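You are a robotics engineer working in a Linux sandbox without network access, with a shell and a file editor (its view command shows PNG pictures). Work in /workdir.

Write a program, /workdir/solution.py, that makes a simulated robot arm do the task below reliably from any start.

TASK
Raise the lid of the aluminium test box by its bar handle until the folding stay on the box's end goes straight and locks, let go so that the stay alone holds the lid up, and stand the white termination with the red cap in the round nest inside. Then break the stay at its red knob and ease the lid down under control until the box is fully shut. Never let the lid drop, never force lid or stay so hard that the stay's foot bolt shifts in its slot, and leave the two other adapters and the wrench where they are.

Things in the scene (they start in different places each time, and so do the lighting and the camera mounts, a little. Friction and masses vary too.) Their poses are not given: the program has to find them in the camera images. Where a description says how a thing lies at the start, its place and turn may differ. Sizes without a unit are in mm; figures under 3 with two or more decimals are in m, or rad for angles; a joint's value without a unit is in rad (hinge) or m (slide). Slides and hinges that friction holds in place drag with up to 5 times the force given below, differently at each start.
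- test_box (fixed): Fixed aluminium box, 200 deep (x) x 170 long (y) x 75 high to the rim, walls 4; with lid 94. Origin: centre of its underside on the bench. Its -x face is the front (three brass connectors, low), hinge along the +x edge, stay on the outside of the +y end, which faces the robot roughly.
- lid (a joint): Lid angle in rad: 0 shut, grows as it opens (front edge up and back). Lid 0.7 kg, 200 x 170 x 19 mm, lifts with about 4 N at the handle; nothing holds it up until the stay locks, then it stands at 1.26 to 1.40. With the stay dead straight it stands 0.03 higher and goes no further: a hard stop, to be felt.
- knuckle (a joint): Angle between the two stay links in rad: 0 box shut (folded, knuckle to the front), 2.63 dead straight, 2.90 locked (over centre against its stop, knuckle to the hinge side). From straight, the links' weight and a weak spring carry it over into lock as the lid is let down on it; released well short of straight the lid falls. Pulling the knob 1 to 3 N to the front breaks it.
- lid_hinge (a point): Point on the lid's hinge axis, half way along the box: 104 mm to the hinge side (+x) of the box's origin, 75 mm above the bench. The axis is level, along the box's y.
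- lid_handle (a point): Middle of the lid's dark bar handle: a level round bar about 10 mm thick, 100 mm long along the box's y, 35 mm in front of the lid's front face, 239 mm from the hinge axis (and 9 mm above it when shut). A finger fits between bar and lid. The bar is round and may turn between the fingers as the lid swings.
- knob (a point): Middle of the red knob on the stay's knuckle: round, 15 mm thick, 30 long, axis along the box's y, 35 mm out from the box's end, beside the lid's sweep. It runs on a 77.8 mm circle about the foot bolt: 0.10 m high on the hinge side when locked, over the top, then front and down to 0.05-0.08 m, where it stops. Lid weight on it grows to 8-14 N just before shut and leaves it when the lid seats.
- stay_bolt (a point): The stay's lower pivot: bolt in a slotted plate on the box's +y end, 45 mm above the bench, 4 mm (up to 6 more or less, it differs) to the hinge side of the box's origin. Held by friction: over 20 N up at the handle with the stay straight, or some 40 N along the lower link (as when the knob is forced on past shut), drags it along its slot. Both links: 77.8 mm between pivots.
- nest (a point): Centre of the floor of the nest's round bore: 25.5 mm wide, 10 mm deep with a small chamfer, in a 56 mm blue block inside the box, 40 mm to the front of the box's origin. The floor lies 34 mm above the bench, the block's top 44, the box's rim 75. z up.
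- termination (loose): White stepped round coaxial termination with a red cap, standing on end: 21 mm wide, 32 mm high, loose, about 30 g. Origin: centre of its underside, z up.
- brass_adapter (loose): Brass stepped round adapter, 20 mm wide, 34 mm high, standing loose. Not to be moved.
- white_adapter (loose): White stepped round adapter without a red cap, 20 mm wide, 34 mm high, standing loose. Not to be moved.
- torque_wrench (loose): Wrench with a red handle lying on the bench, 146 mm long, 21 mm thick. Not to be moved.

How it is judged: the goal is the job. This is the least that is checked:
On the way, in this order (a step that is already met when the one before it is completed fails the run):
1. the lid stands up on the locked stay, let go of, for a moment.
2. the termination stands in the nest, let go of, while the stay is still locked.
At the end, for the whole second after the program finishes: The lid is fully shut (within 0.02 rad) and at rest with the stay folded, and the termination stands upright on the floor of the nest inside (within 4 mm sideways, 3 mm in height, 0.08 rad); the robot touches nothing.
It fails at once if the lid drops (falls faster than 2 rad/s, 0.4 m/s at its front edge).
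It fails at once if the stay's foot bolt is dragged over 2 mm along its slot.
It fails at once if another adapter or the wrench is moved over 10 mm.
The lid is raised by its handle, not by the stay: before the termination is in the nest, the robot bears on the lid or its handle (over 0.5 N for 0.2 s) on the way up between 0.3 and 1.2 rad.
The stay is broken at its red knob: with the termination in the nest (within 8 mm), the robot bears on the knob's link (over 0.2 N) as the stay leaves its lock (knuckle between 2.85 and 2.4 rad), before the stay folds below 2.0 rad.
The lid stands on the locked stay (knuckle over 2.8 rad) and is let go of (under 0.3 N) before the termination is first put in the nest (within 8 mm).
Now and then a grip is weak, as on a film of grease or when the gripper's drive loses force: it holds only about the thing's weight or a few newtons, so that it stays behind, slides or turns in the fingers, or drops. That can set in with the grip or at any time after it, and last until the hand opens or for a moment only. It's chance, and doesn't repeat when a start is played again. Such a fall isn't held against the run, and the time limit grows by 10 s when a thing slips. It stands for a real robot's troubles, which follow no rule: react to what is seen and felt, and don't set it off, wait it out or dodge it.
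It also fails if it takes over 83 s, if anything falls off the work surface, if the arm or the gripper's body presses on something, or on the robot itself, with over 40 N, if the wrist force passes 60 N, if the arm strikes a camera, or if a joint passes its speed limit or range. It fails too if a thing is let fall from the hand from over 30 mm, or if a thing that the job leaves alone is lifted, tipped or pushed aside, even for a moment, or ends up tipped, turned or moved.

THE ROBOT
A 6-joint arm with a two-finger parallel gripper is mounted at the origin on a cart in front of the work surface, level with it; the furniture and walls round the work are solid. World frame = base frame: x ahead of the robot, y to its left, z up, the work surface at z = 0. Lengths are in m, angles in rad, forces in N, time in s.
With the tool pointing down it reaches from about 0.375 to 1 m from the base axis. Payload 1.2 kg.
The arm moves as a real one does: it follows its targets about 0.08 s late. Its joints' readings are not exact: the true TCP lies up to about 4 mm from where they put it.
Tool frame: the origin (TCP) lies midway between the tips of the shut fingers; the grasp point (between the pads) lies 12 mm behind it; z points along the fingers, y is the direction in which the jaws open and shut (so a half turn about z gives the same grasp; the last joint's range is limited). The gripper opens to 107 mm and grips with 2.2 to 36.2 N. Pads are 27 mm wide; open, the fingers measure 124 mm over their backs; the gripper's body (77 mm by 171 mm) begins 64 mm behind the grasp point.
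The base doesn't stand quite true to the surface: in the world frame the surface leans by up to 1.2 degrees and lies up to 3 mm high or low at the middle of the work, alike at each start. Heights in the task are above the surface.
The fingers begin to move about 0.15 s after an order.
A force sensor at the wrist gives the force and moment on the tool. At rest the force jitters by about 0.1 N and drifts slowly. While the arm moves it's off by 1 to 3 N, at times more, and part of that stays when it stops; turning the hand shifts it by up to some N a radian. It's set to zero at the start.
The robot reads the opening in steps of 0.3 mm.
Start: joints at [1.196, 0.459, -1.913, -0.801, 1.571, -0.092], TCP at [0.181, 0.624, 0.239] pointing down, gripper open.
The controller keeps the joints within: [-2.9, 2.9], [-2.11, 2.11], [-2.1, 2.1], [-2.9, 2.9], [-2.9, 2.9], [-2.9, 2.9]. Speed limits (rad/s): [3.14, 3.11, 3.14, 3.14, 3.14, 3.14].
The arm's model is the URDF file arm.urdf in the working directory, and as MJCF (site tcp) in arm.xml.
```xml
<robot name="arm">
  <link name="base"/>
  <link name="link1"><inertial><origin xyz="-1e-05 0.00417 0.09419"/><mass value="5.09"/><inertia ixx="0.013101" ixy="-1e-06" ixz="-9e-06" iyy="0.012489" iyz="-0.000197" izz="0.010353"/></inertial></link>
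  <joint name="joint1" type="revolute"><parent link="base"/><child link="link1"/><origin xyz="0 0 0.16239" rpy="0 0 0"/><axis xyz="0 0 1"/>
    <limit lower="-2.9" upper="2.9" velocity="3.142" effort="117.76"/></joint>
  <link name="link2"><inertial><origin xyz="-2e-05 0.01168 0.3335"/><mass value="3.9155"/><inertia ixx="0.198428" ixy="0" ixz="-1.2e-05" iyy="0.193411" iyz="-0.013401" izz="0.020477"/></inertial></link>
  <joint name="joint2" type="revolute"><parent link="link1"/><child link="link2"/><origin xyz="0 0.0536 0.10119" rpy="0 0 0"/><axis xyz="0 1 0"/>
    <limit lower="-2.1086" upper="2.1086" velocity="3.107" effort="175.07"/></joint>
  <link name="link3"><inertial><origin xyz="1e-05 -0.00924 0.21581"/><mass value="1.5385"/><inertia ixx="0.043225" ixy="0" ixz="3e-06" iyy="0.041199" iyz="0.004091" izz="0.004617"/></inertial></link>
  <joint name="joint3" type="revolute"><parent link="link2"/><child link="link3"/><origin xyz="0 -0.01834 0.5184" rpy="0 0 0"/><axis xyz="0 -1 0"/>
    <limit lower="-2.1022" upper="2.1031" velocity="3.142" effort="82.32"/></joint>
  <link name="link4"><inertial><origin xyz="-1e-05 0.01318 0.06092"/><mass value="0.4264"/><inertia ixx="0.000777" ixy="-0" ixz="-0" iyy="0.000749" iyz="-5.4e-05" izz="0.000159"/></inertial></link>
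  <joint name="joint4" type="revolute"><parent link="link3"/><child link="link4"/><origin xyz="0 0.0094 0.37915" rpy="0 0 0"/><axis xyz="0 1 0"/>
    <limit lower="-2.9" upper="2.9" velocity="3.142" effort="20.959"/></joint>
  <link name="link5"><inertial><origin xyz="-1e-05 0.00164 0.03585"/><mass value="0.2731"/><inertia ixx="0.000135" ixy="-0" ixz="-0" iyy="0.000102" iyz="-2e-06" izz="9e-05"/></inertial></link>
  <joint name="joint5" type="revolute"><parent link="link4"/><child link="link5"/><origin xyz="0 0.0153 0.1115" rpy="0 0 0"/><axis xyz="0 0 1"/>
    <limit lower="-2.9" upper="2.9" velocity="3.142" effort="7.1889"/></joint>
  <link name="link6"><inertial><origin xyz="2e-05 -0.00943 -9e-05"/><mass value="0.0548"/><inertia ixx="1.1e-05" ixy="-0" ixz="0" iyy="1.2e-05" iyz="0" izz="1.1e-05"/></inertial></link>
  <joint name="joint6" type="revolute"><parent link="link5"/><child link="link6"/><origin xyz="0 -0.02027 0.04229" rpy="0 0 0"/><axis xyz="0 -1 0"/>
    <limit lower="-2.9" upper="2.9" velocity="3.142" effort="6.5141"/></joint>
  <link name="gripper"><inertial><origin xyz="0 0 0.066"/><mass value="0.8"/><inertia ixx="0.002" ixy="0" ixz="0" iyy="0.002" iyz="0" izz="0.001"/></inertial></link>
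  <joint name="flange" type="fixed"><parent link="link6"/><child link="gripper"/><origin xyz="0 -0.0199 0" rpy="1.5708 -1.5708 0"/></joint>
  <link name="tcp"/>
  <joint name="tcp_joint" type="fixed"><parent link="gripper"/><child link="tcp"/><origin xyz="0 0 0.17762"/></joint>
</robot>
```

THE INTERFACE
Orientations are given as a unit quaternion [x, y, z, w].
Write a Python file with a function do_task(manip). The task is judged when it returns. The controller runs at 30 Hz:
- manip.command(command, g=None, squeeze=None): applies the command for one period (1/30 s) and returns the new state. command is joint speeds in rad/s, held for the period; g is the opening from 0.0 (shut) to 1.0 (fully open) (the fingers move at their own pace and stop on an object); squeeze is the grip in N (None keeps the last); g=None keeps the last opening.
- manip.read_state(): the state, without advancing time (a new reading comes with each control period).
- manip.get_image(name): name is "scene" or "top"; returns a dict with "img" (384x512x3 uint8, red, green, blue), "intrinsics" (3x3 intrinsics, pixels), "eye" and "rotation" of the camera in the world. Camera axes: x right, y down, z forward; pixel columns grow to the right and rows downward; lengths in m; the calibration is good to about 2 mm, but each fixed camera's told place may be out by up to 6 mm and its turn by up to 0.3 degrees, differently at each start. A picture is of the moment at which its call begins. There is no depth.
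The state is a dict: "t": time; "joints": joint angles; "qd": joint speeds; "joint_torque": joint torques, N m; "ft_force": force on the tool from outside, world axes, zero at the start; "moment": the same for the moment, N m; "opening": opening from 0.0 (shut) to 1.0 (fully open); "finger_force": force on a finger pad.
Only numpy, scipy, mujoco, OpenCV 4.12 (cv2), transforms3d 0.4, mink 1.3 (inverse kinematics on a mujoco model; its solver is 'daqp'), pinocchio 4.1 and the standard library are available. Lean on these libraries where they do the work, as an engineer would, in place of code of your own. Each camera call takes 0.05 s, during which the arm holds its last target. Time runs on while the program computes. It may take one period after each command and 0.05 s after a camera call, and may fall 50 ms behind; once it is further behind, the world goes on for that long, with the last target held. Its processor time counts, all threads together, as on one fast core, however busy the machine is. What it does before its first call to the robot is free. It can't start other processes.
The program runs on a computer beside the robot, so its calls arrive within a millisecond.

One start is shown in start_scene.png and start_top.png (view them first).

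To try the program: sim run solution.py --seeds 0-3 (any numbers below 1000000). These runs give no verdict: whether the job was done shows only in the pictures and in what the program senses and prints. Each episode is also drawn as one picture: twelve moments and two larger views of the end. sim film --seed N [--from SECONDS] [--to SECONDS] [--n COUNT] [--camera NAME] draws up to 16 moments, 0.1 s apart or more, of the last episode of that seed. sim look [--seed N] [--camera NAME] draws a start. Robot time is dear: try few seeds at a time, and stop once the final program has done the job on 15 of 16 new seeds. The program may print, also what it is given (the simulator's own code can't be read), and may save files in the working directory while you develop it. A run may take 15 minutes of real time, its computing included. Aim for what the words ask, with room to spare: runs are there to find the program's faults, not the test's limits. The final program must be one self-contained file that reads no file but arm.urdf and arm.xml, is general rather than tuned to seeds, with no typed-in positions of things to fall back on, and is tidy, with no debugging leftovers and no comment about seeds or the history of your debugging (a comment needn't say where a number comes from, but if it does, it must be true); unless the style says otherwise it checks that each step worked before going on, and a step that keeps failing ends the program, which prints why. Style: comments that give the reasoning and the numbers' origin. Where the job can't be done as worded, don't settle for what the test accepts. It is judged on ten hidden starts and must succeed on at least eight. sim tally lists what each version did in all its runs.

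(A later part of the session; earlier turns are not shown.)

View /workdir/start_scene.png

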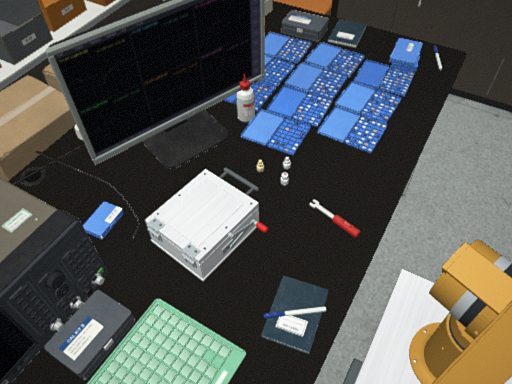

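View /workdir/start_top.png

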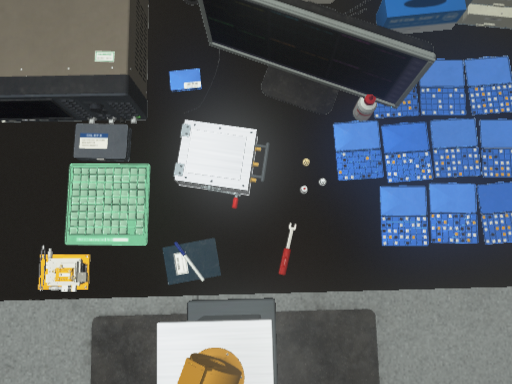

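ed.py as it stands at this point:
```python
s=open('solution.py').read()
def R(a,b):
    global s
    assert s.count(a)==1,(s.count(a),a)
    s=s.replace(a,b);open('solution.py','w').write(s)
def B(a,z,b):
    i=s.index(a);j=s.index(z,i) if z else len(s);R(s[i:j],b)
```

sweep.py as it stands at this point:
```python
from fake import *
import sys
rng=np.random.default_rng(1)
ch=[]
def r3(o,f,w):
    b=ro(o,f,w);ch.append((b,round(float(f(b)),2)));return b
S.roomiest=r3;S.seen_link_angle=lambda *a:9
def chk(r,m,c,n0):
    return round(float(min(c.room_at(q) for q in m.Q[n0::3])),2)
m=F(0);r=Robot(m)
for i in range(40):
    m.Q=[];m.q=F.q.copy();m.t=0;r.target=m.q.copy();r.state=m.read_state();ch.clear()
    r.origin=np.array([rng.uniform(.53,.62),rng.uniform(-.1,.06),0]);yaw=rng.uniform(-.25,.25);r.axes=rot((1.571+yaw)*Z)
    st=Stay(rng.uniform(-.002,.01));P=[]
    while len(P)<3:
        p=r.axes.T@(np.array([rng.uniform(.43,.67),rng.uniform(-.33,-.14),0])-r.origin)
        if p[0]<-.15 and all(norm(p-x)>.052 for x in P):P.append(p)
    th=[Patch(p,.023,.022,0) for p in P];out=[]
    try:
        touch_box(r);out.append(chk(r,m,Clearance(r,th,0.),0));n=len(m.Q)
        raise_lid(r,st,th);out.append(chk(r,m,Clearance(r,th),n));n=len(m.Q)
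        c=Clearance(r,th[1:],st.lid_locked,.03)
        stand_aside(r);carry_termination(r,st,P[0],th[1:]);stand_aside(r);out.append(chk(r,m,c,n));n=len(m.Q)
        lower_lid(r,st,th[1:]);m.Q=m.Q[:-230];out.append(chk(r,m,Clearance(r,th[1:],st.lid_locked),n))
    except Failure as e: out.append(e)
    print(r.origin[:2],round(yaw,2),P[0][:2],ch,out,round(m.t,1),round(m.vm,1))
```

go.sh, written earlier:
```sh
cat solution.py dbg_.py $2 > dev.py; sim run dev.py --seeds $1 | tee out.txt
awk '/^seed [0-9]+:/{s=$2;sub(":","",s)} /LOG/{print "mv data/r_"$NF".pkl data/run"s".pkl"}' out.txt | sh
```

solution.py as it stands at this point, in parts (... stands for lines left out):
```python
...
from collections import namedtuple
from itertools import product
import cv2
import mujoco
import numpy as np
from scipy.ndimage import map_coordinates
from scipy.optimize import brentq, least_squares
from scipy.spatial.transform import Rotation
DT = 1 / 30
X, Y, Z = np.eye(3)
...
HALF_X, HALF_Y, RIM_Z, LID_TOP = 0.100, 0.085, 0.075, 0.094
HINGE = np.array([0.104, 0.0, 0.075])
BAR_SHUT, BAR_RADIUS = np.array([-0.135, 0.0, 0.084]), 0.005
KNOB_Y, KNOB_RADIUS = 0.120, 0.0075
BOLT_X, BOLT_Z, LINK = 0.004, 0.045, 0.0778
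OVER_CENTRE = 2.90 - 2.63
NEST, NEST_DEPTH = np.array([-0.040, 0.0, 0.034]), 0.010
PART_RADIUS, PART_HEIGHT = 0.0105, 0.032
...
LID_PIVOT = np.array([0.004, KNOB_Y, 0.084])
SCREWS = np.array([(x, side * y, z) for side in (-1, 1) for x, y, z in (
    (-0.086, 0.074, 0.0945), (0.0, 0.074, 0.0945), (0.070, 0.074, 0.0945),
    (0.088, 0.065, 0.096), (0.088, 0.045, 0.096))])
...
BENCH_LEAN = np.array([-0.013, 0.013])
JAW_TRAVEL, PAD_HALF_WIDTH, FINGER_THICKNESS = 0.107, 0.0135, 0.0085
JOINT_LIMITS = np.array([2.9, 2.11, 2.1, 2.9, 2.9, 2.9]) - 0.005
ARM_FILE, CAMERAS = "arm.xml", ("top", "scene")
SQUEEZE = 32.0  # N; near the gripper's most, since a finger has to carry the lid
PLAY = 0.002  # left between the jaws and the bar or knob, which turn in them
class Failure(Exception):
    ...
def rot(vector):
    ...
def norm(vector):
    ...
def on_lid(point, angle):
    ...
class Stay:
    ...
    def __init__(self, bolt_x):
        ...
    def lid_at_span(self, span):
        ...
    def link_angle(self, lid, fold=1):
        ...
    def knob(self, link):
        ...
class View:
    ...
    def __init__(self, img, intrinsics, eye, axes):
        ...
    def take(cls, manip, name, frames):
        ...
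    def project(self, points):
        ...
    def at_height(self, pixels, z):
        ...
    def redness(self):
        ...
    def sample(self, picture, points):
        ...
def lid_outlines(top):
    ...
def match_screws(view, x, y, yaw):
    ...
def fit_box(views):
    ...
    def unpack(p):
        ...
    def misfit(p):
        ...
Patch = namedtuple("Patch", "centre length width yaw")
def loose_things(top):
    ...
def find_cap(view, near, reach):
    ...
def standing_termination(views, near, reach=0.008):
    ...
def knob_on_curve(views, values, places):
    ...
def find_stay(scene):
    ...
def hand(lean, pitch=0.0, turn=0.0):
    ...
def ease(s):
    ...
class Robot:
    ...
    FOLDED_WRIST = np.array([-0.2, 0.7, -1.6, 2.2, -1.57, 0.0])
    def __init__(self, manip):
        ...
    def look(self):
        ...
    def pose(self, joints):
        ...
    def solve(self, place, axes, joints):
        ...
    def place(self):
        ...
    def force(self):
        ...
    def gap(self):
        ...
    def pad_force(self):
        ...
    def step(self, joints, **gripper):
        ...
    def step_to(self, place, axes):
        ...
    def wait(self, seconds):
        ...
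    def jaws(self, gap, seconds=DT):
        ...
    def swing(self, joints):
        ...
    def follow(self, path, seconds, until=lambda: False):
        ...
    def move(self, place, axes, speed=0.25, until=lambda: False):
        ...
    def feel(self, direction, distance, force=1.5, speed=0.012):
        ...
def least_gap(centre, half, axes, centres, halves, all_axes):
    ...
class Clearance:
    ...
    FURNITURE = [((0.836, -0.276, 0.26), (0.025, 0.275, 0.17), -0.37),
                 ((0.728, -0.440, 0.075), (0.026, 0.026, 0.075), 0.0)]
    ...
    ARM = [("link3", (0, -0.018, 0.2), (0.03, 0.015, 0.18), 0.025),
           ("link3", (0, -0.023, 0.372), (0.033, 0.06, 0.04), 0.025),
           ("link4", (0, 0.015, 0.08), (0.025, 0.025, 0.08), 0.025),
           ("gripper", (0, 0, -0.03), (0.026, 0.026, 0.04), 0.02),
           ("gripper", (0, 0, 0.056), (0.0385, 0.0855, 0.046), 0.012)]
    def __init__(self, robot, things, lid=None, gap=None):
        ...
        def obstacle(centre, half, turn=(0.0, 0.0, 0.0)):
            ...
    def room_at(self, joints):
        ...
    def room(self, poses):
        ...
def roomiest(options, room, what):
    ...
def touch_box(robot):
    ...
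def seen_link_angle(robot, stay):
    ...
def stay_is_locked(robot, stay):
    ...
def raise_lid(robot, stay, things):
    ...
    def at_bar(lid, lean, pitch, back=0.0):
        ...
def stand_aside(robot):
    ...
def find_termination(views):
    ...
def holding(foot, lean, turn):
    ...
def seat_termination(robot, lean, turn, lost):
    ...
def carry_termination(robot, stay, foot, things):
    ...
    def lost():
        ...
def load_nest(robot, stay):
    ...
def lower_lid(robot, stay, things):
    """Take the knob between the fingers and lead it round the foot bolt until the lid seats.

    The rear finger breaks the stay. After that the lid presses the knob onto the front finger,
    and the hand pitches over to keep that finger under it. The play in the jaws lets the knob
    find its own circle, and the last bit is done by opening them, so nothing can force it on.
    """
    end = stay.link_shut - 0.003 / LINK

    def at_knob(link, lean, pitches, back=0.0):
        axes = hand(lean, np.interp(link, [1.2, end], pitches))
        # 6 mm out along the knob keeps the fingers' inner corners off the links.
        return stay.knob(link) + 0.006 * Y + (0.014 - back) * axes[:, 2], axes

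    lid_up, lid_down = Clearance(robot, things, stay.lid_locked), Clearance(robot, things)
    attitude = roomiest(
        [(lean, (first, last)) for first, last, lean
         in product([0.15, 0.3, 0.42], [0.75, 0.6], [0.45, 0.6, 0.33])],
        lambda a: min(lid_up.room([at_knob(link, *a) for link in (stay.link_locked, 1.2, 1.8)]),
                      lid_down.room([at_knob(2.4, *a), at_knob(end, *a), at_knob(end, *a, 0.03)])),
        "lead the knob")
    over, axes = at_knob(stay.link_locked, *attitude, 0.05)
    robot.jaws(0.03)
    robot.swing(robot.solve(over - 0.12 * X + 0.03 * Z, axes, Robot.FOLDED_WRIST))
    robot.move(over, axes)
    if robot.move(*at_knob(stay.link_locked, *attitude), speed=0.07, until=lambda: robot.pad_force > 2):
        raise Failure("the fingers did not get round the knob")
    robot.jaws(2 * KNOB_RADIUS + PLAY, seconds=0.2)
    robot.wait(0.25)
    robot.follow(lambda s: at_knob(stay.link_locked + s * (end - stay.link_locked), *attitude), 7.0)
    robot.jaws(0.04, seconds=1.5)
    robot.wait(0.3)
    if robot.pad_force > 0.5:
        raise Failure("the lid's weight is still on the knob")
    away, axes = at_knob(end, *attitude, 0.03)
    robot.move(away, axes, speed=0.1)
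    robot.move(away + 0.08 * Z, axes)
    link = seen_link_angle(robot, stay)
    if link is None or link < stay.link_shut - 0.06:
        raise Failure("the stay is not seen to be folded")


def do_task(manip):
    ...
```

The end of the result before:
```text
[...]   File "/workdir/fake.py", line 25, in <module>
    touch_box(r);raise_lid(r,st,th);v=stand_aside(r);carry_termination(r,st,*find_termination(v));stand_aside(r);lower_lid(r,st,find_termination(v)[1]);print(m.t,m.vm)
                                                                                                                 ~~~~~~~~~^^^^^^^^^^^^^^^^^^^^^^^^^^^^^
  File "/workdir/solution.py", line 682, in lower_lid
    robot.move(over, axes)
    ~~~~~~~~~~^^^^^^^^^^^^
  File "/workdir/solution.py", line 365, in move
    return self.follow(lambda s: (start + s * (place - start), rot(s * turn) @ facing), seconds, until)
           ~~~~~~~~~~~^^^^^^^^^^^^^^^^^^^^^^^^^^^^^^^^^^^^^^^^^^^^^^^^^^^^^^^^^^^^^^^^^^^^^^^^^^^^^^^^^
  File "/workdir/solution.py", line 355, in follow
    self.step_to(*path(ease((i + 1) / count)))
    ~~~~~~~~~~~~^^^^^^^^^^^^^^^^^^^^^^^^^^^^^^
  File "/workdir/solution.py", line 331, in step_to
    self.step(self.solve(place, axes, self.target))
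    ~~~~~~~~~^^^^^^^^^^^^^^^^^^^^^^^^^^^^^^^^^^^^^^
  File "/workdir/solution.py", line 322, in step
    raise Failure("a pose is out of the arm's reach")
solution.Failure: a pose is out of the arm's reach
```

```bash
cd /workdir; python - <<'E'
from ed import *
B('    def at_knob(','    if robot.move(*at_knob(stay.link_locked','''    def at_knob(link, lean, pitches, lifted=False):
        pitch = np.interp(link, [1.2, end], pitches)
        axes = hand(lean, pitch)
        # 7 mm out along the knob keeps the fingers' inner corners off the links.
        place = stay.knob(link) + 0.007 * Y + 0.013 * axes[:, 2]
        return place + lifted * 0.035 * rot(-pitch * Y) @ Z, axes

    def entry(*attitude):
        place, axes = at_knob(stay.link_locked, *attitude, lifted=True)
        return place + [-0.1, -0.03, 0.03], axes  # in front of the raised lid

    # Leaning takes the wrist clear of the lid but folds the elbow towards its limit.
    lid_up, lid_down = Clearance(robot, things, stay.lid_locked), Clearance(robot, things)
    attitude = roomiest(
        [(lean, (first, last)) for first, last, lean
         in product([0.15, 0.3, 0.42], [0.75, 0.6], [0.5, 0.6, 0.42, 0.33])],
        lambda a: min(lid_up.room([at_knob(link, *a) for link in (stay.link_locked, 1.8)]),
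                      lid_down.room([at_knob(2.3, *a), at_knob(end, *a)])),
        "lead the knob")
    robot.jaws(0.03)
    robot.swing(robot.solve(*entry(*attitude), Robot.FOLDED_WRIST))
    robot.move(*at_knob(stay.link_locked, *attitude, lifted=True))
''')
R("at_knob(end, *attitude, 0.03)","at_knob(end, *attitude, lifted=True)")
R("away + 0.08 * Z","away + [-0.03, 0.0, 0.06]")
E
python sweep.py | awk -F'\\), \\(\\(' '{print substr($1,1,22),$NF}'; bash go.sh 2
```

```text
3.10.0 3.10.0
[0.576 0.052] -0.18 [- 0.42, (0.42, 0.75)), 1.18)] [3.8, 4.31, 2.09, 1.18] 46.2 1.6
[ 0.598 -0.014] -0.09  0.6, (0.15, 0.75)), 1.58)] [3.29, 1.84, 2.09, 1.58] 45.7 1.6
[ 0.579 -0.056] -0.17  0.5, (0.3, 0.75)), 1.46)] [3.07, 2.81, 2.09, 1.46] 45.4 1.6
[0.576 0.02 ] -0.18 [- 0.42, (0.42, 0.75)), 1.32)] [3.83, 1.97, 2.05, 1.32] 45.5 1.6
[0.607 0.038] 0.19 [-0 0.5, (0.15, 0.75)), 1.75)] [3.92, 1.49, 2.09, 1.29] 46.4 1.6
[0.549 0.002] 0.15 [-0 0.42, (0.15, 0.75)), 1.37)] [4.15, 1.73, 2.09, 1.23] 45.6 1.6
[0.591 0.047] 0.16 [-0 0.5, (0.15, 0.75)), 1.49)] [3.9, 1.65, 1.63, 1.49] 46.3 1.6
[ 0.592 -0.071] -0.05  0.6, (0.15, 0.75)), 1.8)] [3.64, 2.44, 1.63, 1.8] 45.2 1.6
[ 0.553 -0.088] -0.12  0.42, (0.3, 0.75)), 1.37)] [3.68, 1.97, 1.41, 1.37] 45.3 1.6
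[ 0.556 -0.05 ] -0.09  0.42, (0.42, 0.75)), 1.37)] [3.56, 2.5, 1.57, 1.37] 45.1 1.6
[0.576 0.026] -0.1 [-0 0.5, (0.42, 0.75)), 1.83)] [3.83, 2.43, 2.09, 1.78] 46.0 1.6
[0.541 0.017] -0.16 [- 0.33, (0.42, 0.75)), 0.86)] [3.77, 3.11, 2.02, 0.86] 45.2 1.6
[0.566 0.051] -0.15 [- 0.42, (0.42, 0.75)), 1.18)] [3.9, 4.09, 1.46, 1.18] 46.2 1.6
[ 0.617 -0.054] 0.12 [ 0.5, (0.15, 0.75)), 1.85)] [4.01, 2.02, 1.98, 1.57] 45.8 1.6
[0.603 0.001] -0.07 [- 0.6, (0.15, 0.75)), 1.58)] [3.36, 1.87, 2.09, 1.58] 46.0 1.6
[0.608 0.017] 0.05 [-0 0.6, (0.15, 0.6)), 1.7)] [3.38, 1.96, 1.74, 1.71] 46.0 1.6
[ 0.578 -0.002] -0.23  0.42, (0.42, 0.75)), 1.05)] [3.77, 1.97, 1.89, 1.05] 45.4 1.6
[0.543 0.015] -0.11 [- 0.33, (0.42, 0.75)), 0.93)] [3.98, 1.97, 1.82, 0.93] 45.9 1.6
[0.616 0.027] 0.09 [-0 0.6, (0.15, 0.75)), 1.67)] [3.37, 1.63, 1.66, 1.67] 46.4 1.6
[0.597 0.004] 0.05 [-0 0.6, (0.15, 0.75)), 1.76)] [3.47, 1.8, 1.67, 1.75] 45.4 1.6
[ 0.549 -0.034] -0.02  0.42, (0.3, 0.75)), 1.37)] [3.64, 1.98, 2.09, 1.37] 45.5 1.6
[ 0.542 -0.038] -0.08  0.42, (0.3, 0.75)), 1.04)] [3.59, 2.99, 2.09, 1.04] 45.4 1.6
[ 0.572 -0.085] 0.07 [ 0.5, (0.15, 0.75)), 1.85)] [4.37, 1.74, 2.09, 1.57] 45.4 1.6
[ 0.565 -0.01 ] 0.06 [ 0.5, (0.3, 0.75)), 1.57)] [3.73, 2.13, 1.99, 1.57] 45.3 1.6
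[ 0.563 -0.091] 0.07 [ 0.5, (0.15, 0.75)), 1.85)] [4.43, 1.99, 1.69, 1.28] 45.3 1.6
[ 0.546 -0.022] -0.06  0.42, (0.3, 0.75)), 1.3)] [3.69, 2.5, 2.09, 1.3] 45.7 1.6
[ 0.544 -0.029] -0.03  0.42, (0.42, 0.75)), 1.37)] [3.73, 1.97, 1.78, 1.37] 45.1 1.6
[0.541 0.055] 0.1 [-0. 0.42, (0.42, 0.75)), 1.11)] [4.35, 2.37, 2.09, 1.11] 45.5 1.6
[ 0.565 -0.002] -0.12  0.42, (0.42, 0.75)), 1.37)] [3.77, 2.92, 1.76, 1.37] 45.2 1.6
[ 0.555 -0.054] 0.22 [ 0.5, (0.15, 0.75)), 1.41)] [4.44, 1.44, 1.74, 1.41] 45.3 1.6
[ 0.585 -0.094] -0.2 [ 0.6, (0.15, 0.75)), 1.61)] [3.03, 3.13, 1.41, 1.61] 45.5 1.6
[ 0.555 -0.033] -0.01  0.42, (0.3, 0.75)), 1.37)] [3.63, 1.79, 1.88, 1.34] 45.1 1.6
[ 0.542 -0.011] 0.04 [ 0.42, (0.42, 0.75)), 1.37)] [4.04, 1.7, 1.6, 1.37] 45.3 1.6
[ 0.558 -0.042] 0.03 [ 0.5, (0.42, 0.75)), 1.52)] [4.06, 2.46, 2.09, 1.52] 45.5 1.6
[0.617 0.022] 0.1 [-0. 0.6, (0.15, 0.75)), 1.8)] [3.44, 1.76, 1.45, 1.8] 46.0 1.6
[ 0.611 -0.084] -0.06  0.6, (0.15, 0.75)), 1.8)] [3.64, 1.96, 1.08, 1.8] 45.2 1.6
[ 0.558 -0.015] -0.07  0.42, (0.42, 0.75)), 1.37)] [3.53, 1.97, 2.09, 1.37] 45.3 1.6
[ 0.568 -0.096] -0.17  0.5, (0.3, 0.75)), 1.85)] [3.56, 2.32, 2.09, 1.77] 45.1 1.6
[ 0.592 -0.014] 0.19 [ 0.5, (0.15, 0.75)), 1.85)] [4.27, 1.67, 2.09, 1.38] 45.6 1.6
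[0.559 0.051] 0.23 [-0 0.5, (0.3, 0.75)), 1.5)] [4.15, 1.63, 2.09, 1.5] 45.9 1.6
seed 2: ran (48.0 s)
  peaks (forces smoothed over 0.04 s; joint_speed as a share of its limit): {'wrist_N': 12.91, 'joint_speed': 0.51}
  printed:
    0.0 find_stay [5.059 1.353 0.86  2.915] | 4.8 feel [-80.1  59.7  99.7] | 7.4 feel [-109.7   75.7   86. ] | 10.1 feel [-98.1  96.7  86. ] | 10.5 touch_box [-1.2 -1.2  1.7] | 10.5 roomiest (0.25, 0.8) | 19.1 feel [ 68.6  -3.7 298. ] | 20.6 seen_link_angle 0.852 | 23.1 standing_termination None | 23.1 standing_termination [-232.6    6.2    0. ] | 23.1 roomiest (0.25, 0.6) | 23.1 roomiest 0.6 | 30.6 feel [-38.   -3.3  47.5] | 33.4 standing_termination [-40.2  -1.1  34. ] | 33.4 roomiest (0.5, (0.42, 0.75)) | 46.6 seen_link_angle 2.881 | Done: the termination is in the nest and the box is shut.
    LOG 5710071
seed 2 drawn, picture: /workdir/pics/film_11_2.png
1 run
```

View /workdir/pics/film_11_2.png

```bash
cd /workdir; cat > plot.py <<'E'
import pickle,cv2,numpy as np,sys
rows=[]
for sd in sys.argv[1:]:
    L,I,o,A=pickle.load(open(f'data/run{sd}.pkl','rb'))
    H=420 if len(sys.argv)<5 else 240;k=H/70
    im=np.full((H,1900,3),255,np.uint8);t=np.array([l['t'] for l in L]);sx=1880/max(50,t[-1])
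    for v in range(-20,50,10): cv2.line(im,(0,int((48-v)*k)),(1900,int((48-v)*k)),(220,)*3);cv2.putText(im,str(v),(0,int((48-v)*k)),0,.4,(0,0,0))
    for v in range(0,int(t[-1]),2): cv2.putText(im,str(v),(int(v*sx),H-3),0,.4,(0,0,0))
    for y,c in [([l['f'][0] for l in L],(0,0,255)),([l['f'][1] for l in L],(0,170,0)),([l['f'][2] for l in L],(255,0,0)),([l['finger_force'] for l in L],(0,0,0)),([l['opening']*107 for l in L],(200,0,200))]:
        cv2.polylines(im,[np.c_[t*sx,(48-np.array(y))*k].astype(np.int32)],False,c,1,cv2.LINE_AA)
    cv2.putText(im,sd,(40,20),0,.7,(0,0,0));rows.append(im)
cv2.imwrite('pics/P.png',np.vstack(rows))
E
cat > looks.py <<'E'
import pickle,cv2,numpy as np,sys
from solution import *
L,I,o,A=pickle.load(open(f'data/run{sys.argv[1]}.pkl','rb'));cols=[]
for t,vs in I[1:][-5:]:
    c=[]
    for v in vs:
        v=View(**v);u=v.project([-.08,.03,.06]).astype(int);h=66;K=3
        im=cv2.resize(cv2.getRectSubPix(v.img.astype(np.uint8),(2*h+1,2*h+1),tuple(map(float,u))),None,fx=K,fy=K,interpolation=cv2.INTER_CUBIC)
        cv2.putText(im,f'{t:.1f}',(5,20),0,.6,(255,255,0));c.append(im)
    cols.append(np.vstack(c))
cv2.imwrite('pics/L.png',np.hstack(cols)[...,::-1])
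E
python plot.py 2; python looks.py 2
```

View /workdir/pics/P.png

View /workdir/pics/L.png

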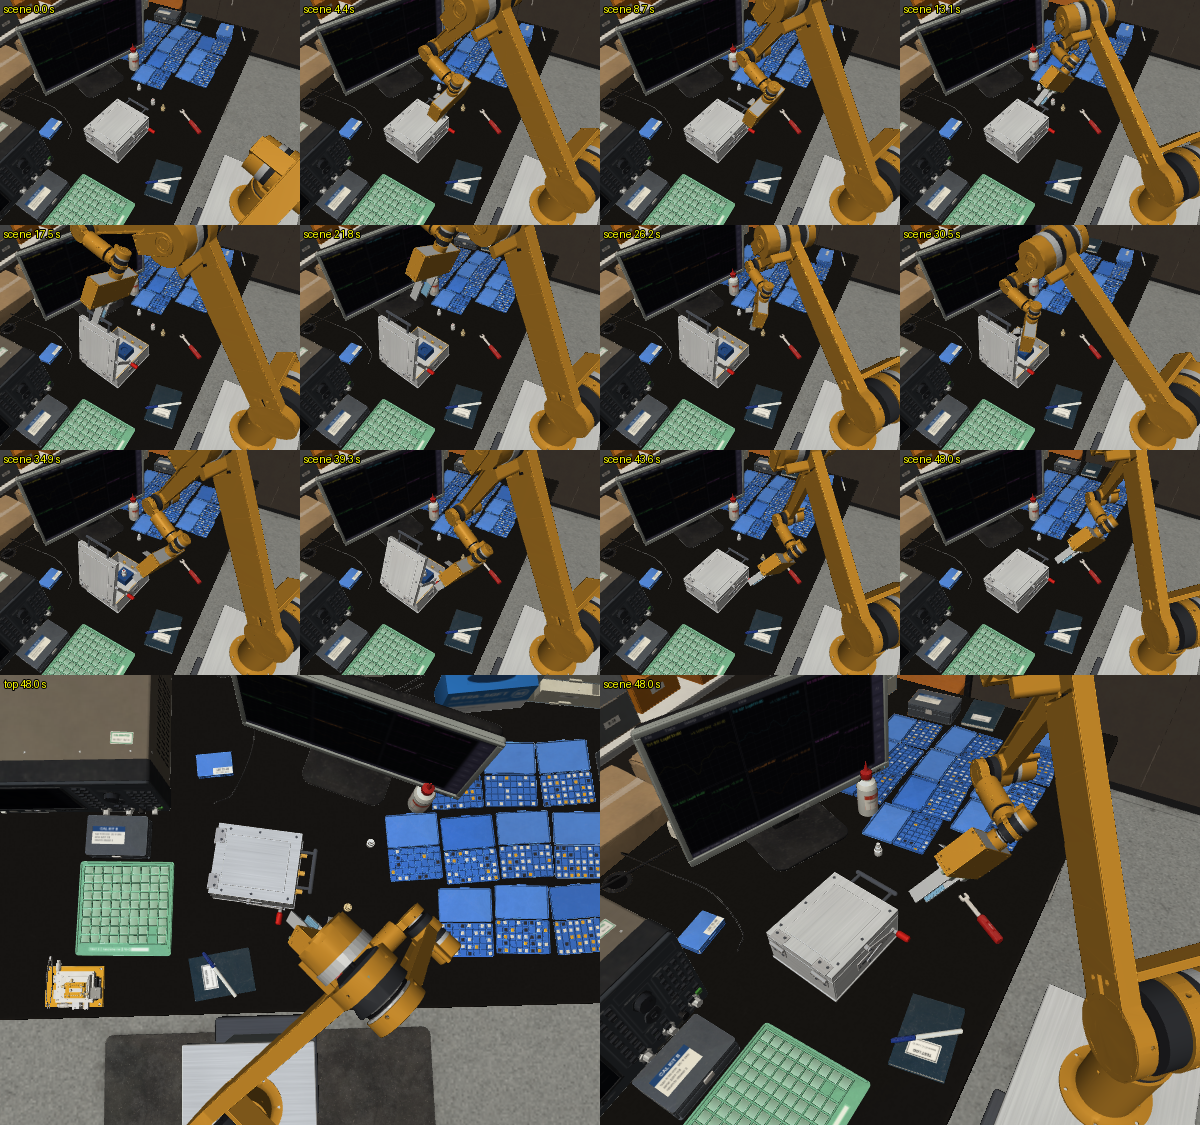

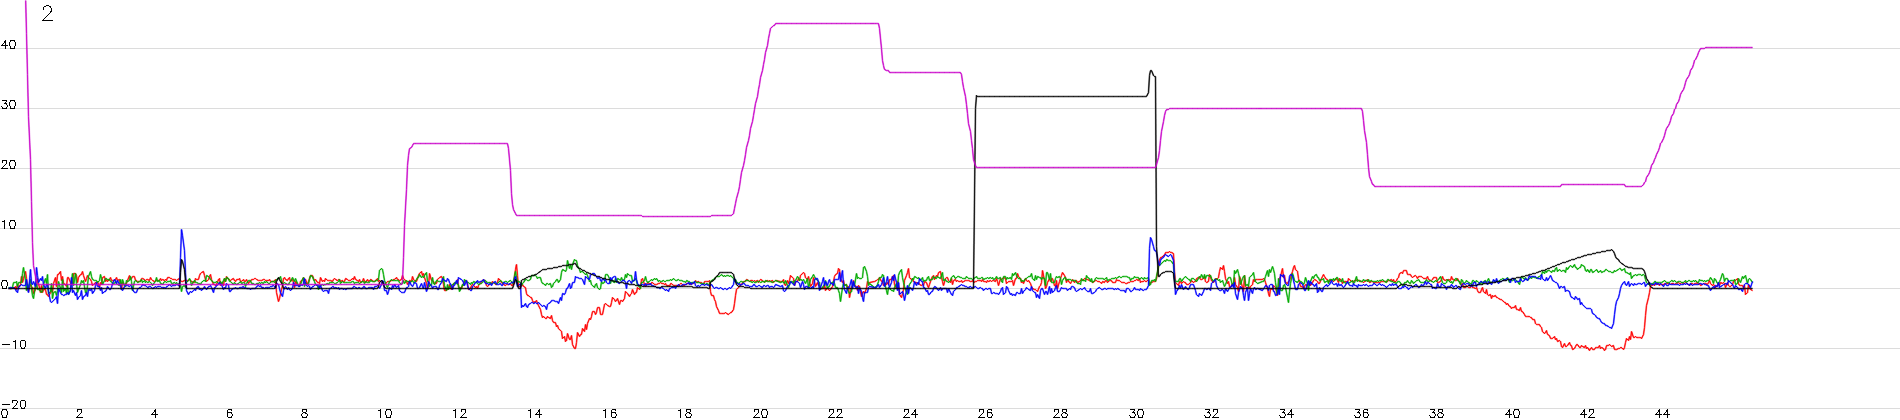

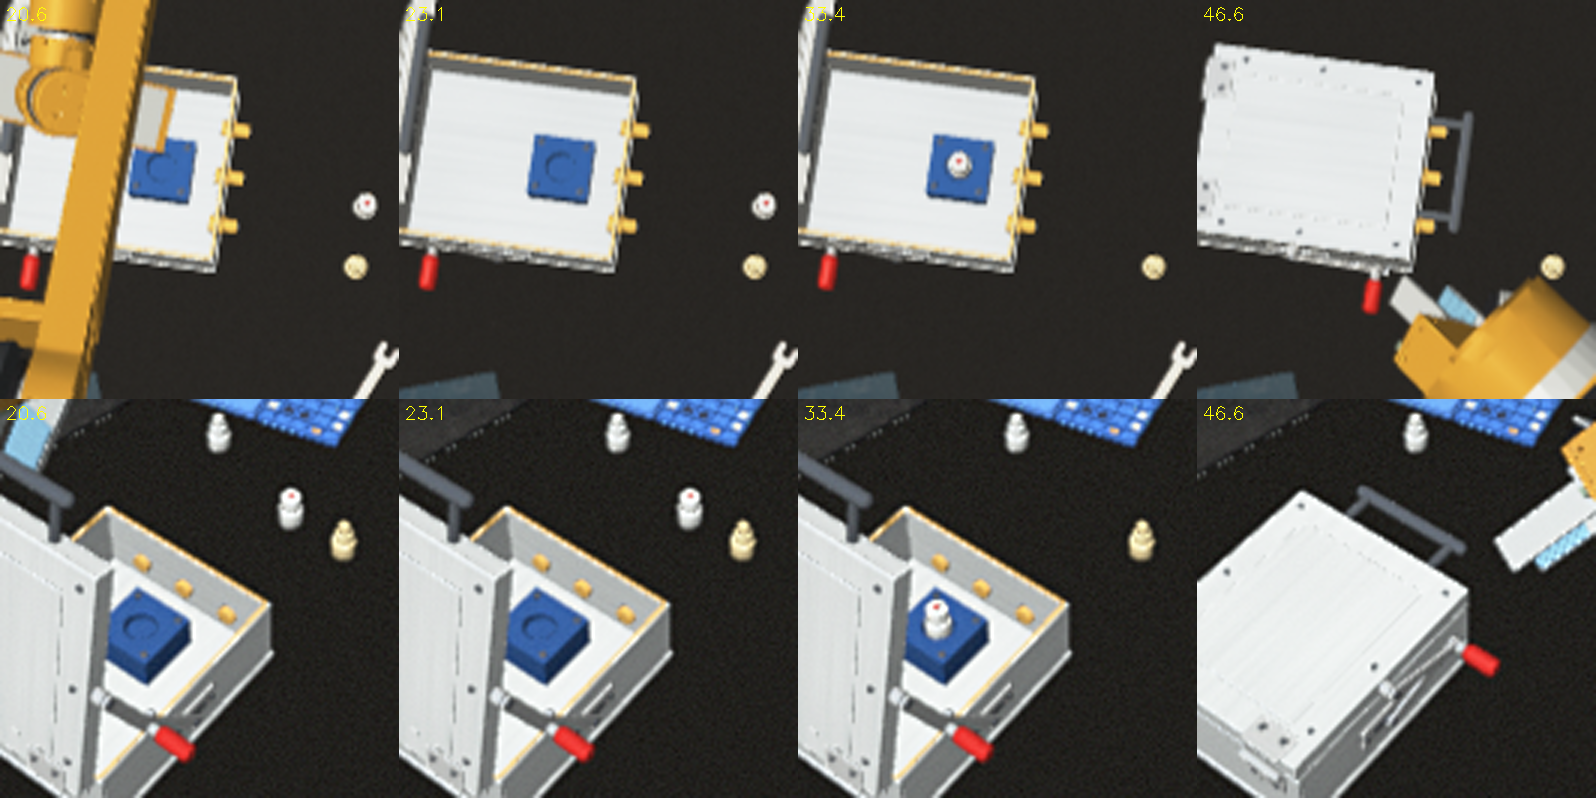

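```bash
cd /workdir; python - <<'E'
from ed import *
R('''        return on_lid(BAR_SHUT, lid) + (0.014 - back) * axes[:, 2], axes''',
'''        depth = np.interp(lid, [0.0, short], [0.016, 0.0115])  # the bar rolls down the pad as it turns
        return on_lid(BAR_SHUT, lid) + (depth - back) * axes[:, 2], axes''')
B("        # 7 mm out along the knob","    def entry","""        # The knob rolls 5 mm down the pad while it is loaded.
        back = np.interp(link, [1.7, end], [0.0, 0.005]) + lifted * 0.035
        # 8 mm out along the knob keeps the fingers' inner corners off the links.
        return stay.knob(link) + 0.008 * Y + 0.016 * axes[:, 2] + back * rot(-pitch * Y) @ Z, axes

""")
R("link_shut - 0.003 / LINK","link_shut - 0.005 / LINK")
B('''    link = seen_link_angle(robot, stay)
    if link is None or link < stay.link_shut''','def do_task','''    # The screws are back where they were: 0.02 rad ajar would move the front ones by 1.3 pixels.
    scene = robot.look()[1]
    if np.abs(match_screws(scene, 0.0, 0.0, 0.0)[1] - scene.project(SCREWS)).max() > 0.8:
        raise Failure("the lid is not seen to be shut")


''')
R('''            return
        robot.move(above, axes)
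''','''            robot.move(robot.place + 0.0005 * Z, axes)  # unload the fingers before they open
            return
        robot.move(above, axes)
''')
E
bash go.sh 3-8; python plot.py 3 4 5 6 7 8
```

View /workdir/pics/P.png

```text
seed 3: ran (48.63 s)
  peaks (forces smoothed over 0.04 s; joint_speed as a share of its limit): {'wrist_N': 17.05, 'joint_speed': 0.51}
  printed:
    0.0 find_stay [-1.911  1.296  0.848  2.735] | 4.9 feel [-80.2  59.7  99.7] | 7.7 feel [-106.4   75.7   86. ] | 10.4 feel [-98.2  97.3  86. ] | 10.8 touch_box [ 2.1 -0.6  1.7] | 10.8 roomiest (0.4, 0.8) | 19.5 feel [ 55.4  -4.8 298.5] | 21.0 seen_link_angle 0.839 | 23.5 standing_termination [-209.6  158.2    0. ] | 23.5 roomiest (0.25, 0.3) | 23.5 roomiest 0.6 | 30.9 feel [-38.   -3.3  48.2] | 34.1 standing_termination [-40.2  -0.8  34. ] | 34.1 roomiest (0.5, (0.15, 0.75)) | Done: the termination is in the nest and the box is shut.
    LOG 5596472
seed 4: ran (48.82 s, 0.05 s of it while the program computed)
  peaks (forces smoothed over 0.04 s; joint_speed as a share of its limit): {'wrist_N': 10.47, 'joint_speed': 0.51}
  printed:
    0.0 find_stay [4.404 1.348 0.859 2.899] | 4.8 feel [-80.   59.7 100.2] | 7.5 feel [-108.    75.6   86. ] | 10.5 feel [-98.   93.5  86. ] | 10.9 touch_box [ 0.5 -4.4  2.2] | 10.9 roomiest (0.25, 0.8) | 19.6 feel [ 67.6  -3.1 300.6] | 21.1 seen_link_angle 0.852 | 23.6 standing_termination None | 23.6 standing_termination None | 23.6 standing_termination [-158.1  -83.     0. ] | 23.6 roomiest (0.4, 0.9) | 23.6 roomiest 0.9 | 30.9 feel [-36.4  -3.2  49.6] | 34.1 standing_termination [-40.   -0.9  34. ] | 34.1 roomiest (0.42, (0.42, 0.75)) | Done: the termination is in the nest and the box is shut.
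    LOG 5575087
seed 5: ran (49.17 s)
  peaks (forces smoothed over 0.04 s; joint_speed as a share of its limit): {'wrist_N': 18.95, 'joint_speed': 0.51}
  printed:
    0.0 find_stay [-2.824  1.289  0.846  2.711] | 4.9 feel [-80.1  59.7  99.2] | 7.6 feel [-107.9   75.7   86. ] | 10.3 feel [-98.1  96.9  86. ] | 10.7 touch_box [ 0.6 -1.   1.3] | 10.7 roomiest (0.25, 0.8) | 19.6 feel [ 54.8  -3.1 297.7] | 21.1 seen_link_angle 0.84 | 23.6 standing_termination None | 23.6 standing_termination None | 23.6 standing_termination [-273.6  -99.9    0. ] | 23.6 roomiest (0.4, 0.3) | 23.6 roomiest 0.6 | 31.4 feel [-37.5  -4.1  49.6] | 34.6 standing_termination [-40.1  -1.3  34. ] | 34.6 roomiest (0.42, (0.42, 0.75)) | Done: the termination is in the nest and the box is shut.
    LOG 5470222
seed 6: ran (49.06 s, 0.06 s of it while the program computed)
  peaks (forces smoothed over 0.04 s; joint_speed as a share of its limit): {'wrist_N': 9.04, 'joint_speed': 0.51}
  printed:
    0.0 find_stay [9.204 1.389 0.865 3.019] | 5.0 feel [-80.   59.7  98.1] | 7.5 feel [-110.6   75.6   86. ] | 10.0 feel [-98.1  99.1  86. ] | 10.4 touch_box [-2.1  1.2  0.1] | 10.4 roomiest (0.25, 0.8) | 19.0 feel [ 76.6  -3.1 301.8] | 20.5 seen_link_angle 0.869 | 23.1 standing_termination None | 23.1 standing_termination None | 23.1 standing_termination [-301.7  -78.7    0. ] | 23.1 roomiest (0.25, 0.0) | 23.1 roomiest 0.6 | 31.1 feel [-38.   -3.3  47.8] | 34.3 standing_termination [-41.   -0.2  34. ] | 34.3 roomiest (0.42, (0.42, 0.75)) | Done: the termination is in the nest and the box is shut.
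    LOG 5464357
seed 7: ran (48.63 s)
  peaks (forces smoothed over 0.04 s; joint_speed as a share of its limit): {'wrist_N': 14.61, 'joint_speed': 0.51}
  printed:
    0.0 find_stay [0.624 1.317 0.853 2.801] | 4.8 feel [-80.1  59.7 100.5] | 7.5 feel [-107.9   75.7   86. ] | 10.4 feel [-98.1  94.8  86. ] | 10.8 touch_box [ 0.6 -3.1  2.5] | 10.8 roomiest (0.25, 0.8) | 19.5 feel [ 60.3  -3.1 298.9] | 21.0 seen_link_angle 0.851 | 23.5 standing_termination None | 23.5 standing_termination [-220.6  -34.     0. ] | 23.5 roomiest (0.25, 0.6) | 23.5 roomiest 0.6 | 31.1 feel [-38.   -3.3  47.7] | 34.2 standing_termination [-40.3  -1.3  34. ] | 34.2 roomiest (0.5, (0.42, 0.75)) | Done: the termination is in the nest and the box is shut.
    LOG 5489624
seed 8: ran (49.4 s)
  peaks (forces smoothed over 0.04 s; joint_speed as a share of its limit): {'wrist_N': 10.57, 'joint_speed': 0.51}
  printed:
    0.0 find_stay [7.618 1.375 0.863 2.98 ] | 4.9 feel [-80.1  59.7  99. ] | 8.0 feel [-103.2   75.7   86. ] | 10.7 feel [-98.2  97.1  86. ] | 11.1 touch_box [ 5.3 -0.8  1. ] | 11.1 roomiest (0.55, 0.65) | 19.8 feel [ 73.6  -6.3 302.6] | 21.3 seen_link_angle 0.859 | 23.9 standing_termination None | 23.9 standing_termination None | 23.9 standing_termination [-229.9   72.1    0. ] | 23.9 roomiest (0.25, 0.6) | 23.9 roomiest 0.6 | 31.5 feel [-38.1  -3.3  47.9] | 34.7 standing_termination [-41.1  -1.1  34. ] | 34.7 roomiest (0.5, (0.15, 0.75)) | Done: the termination is in the nest and the box is shut.
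    LOG 6235141
seed 3 drawn, picture: /workdir/pics/film_17_3.png
seed 4 drawn, picture: /workdir/pics/film_17_4.png
seed 5 drawn, picture: /workdir/pics/film_17_5.png
seed 6 drawn, picture: /workdir/pics/film_17_6.png
seed 7 drawn, picture: /workdir/pics/film_17_7.png
seed 8 drawn, picture: /workdir/pics/film_17_8.png
6 run
```

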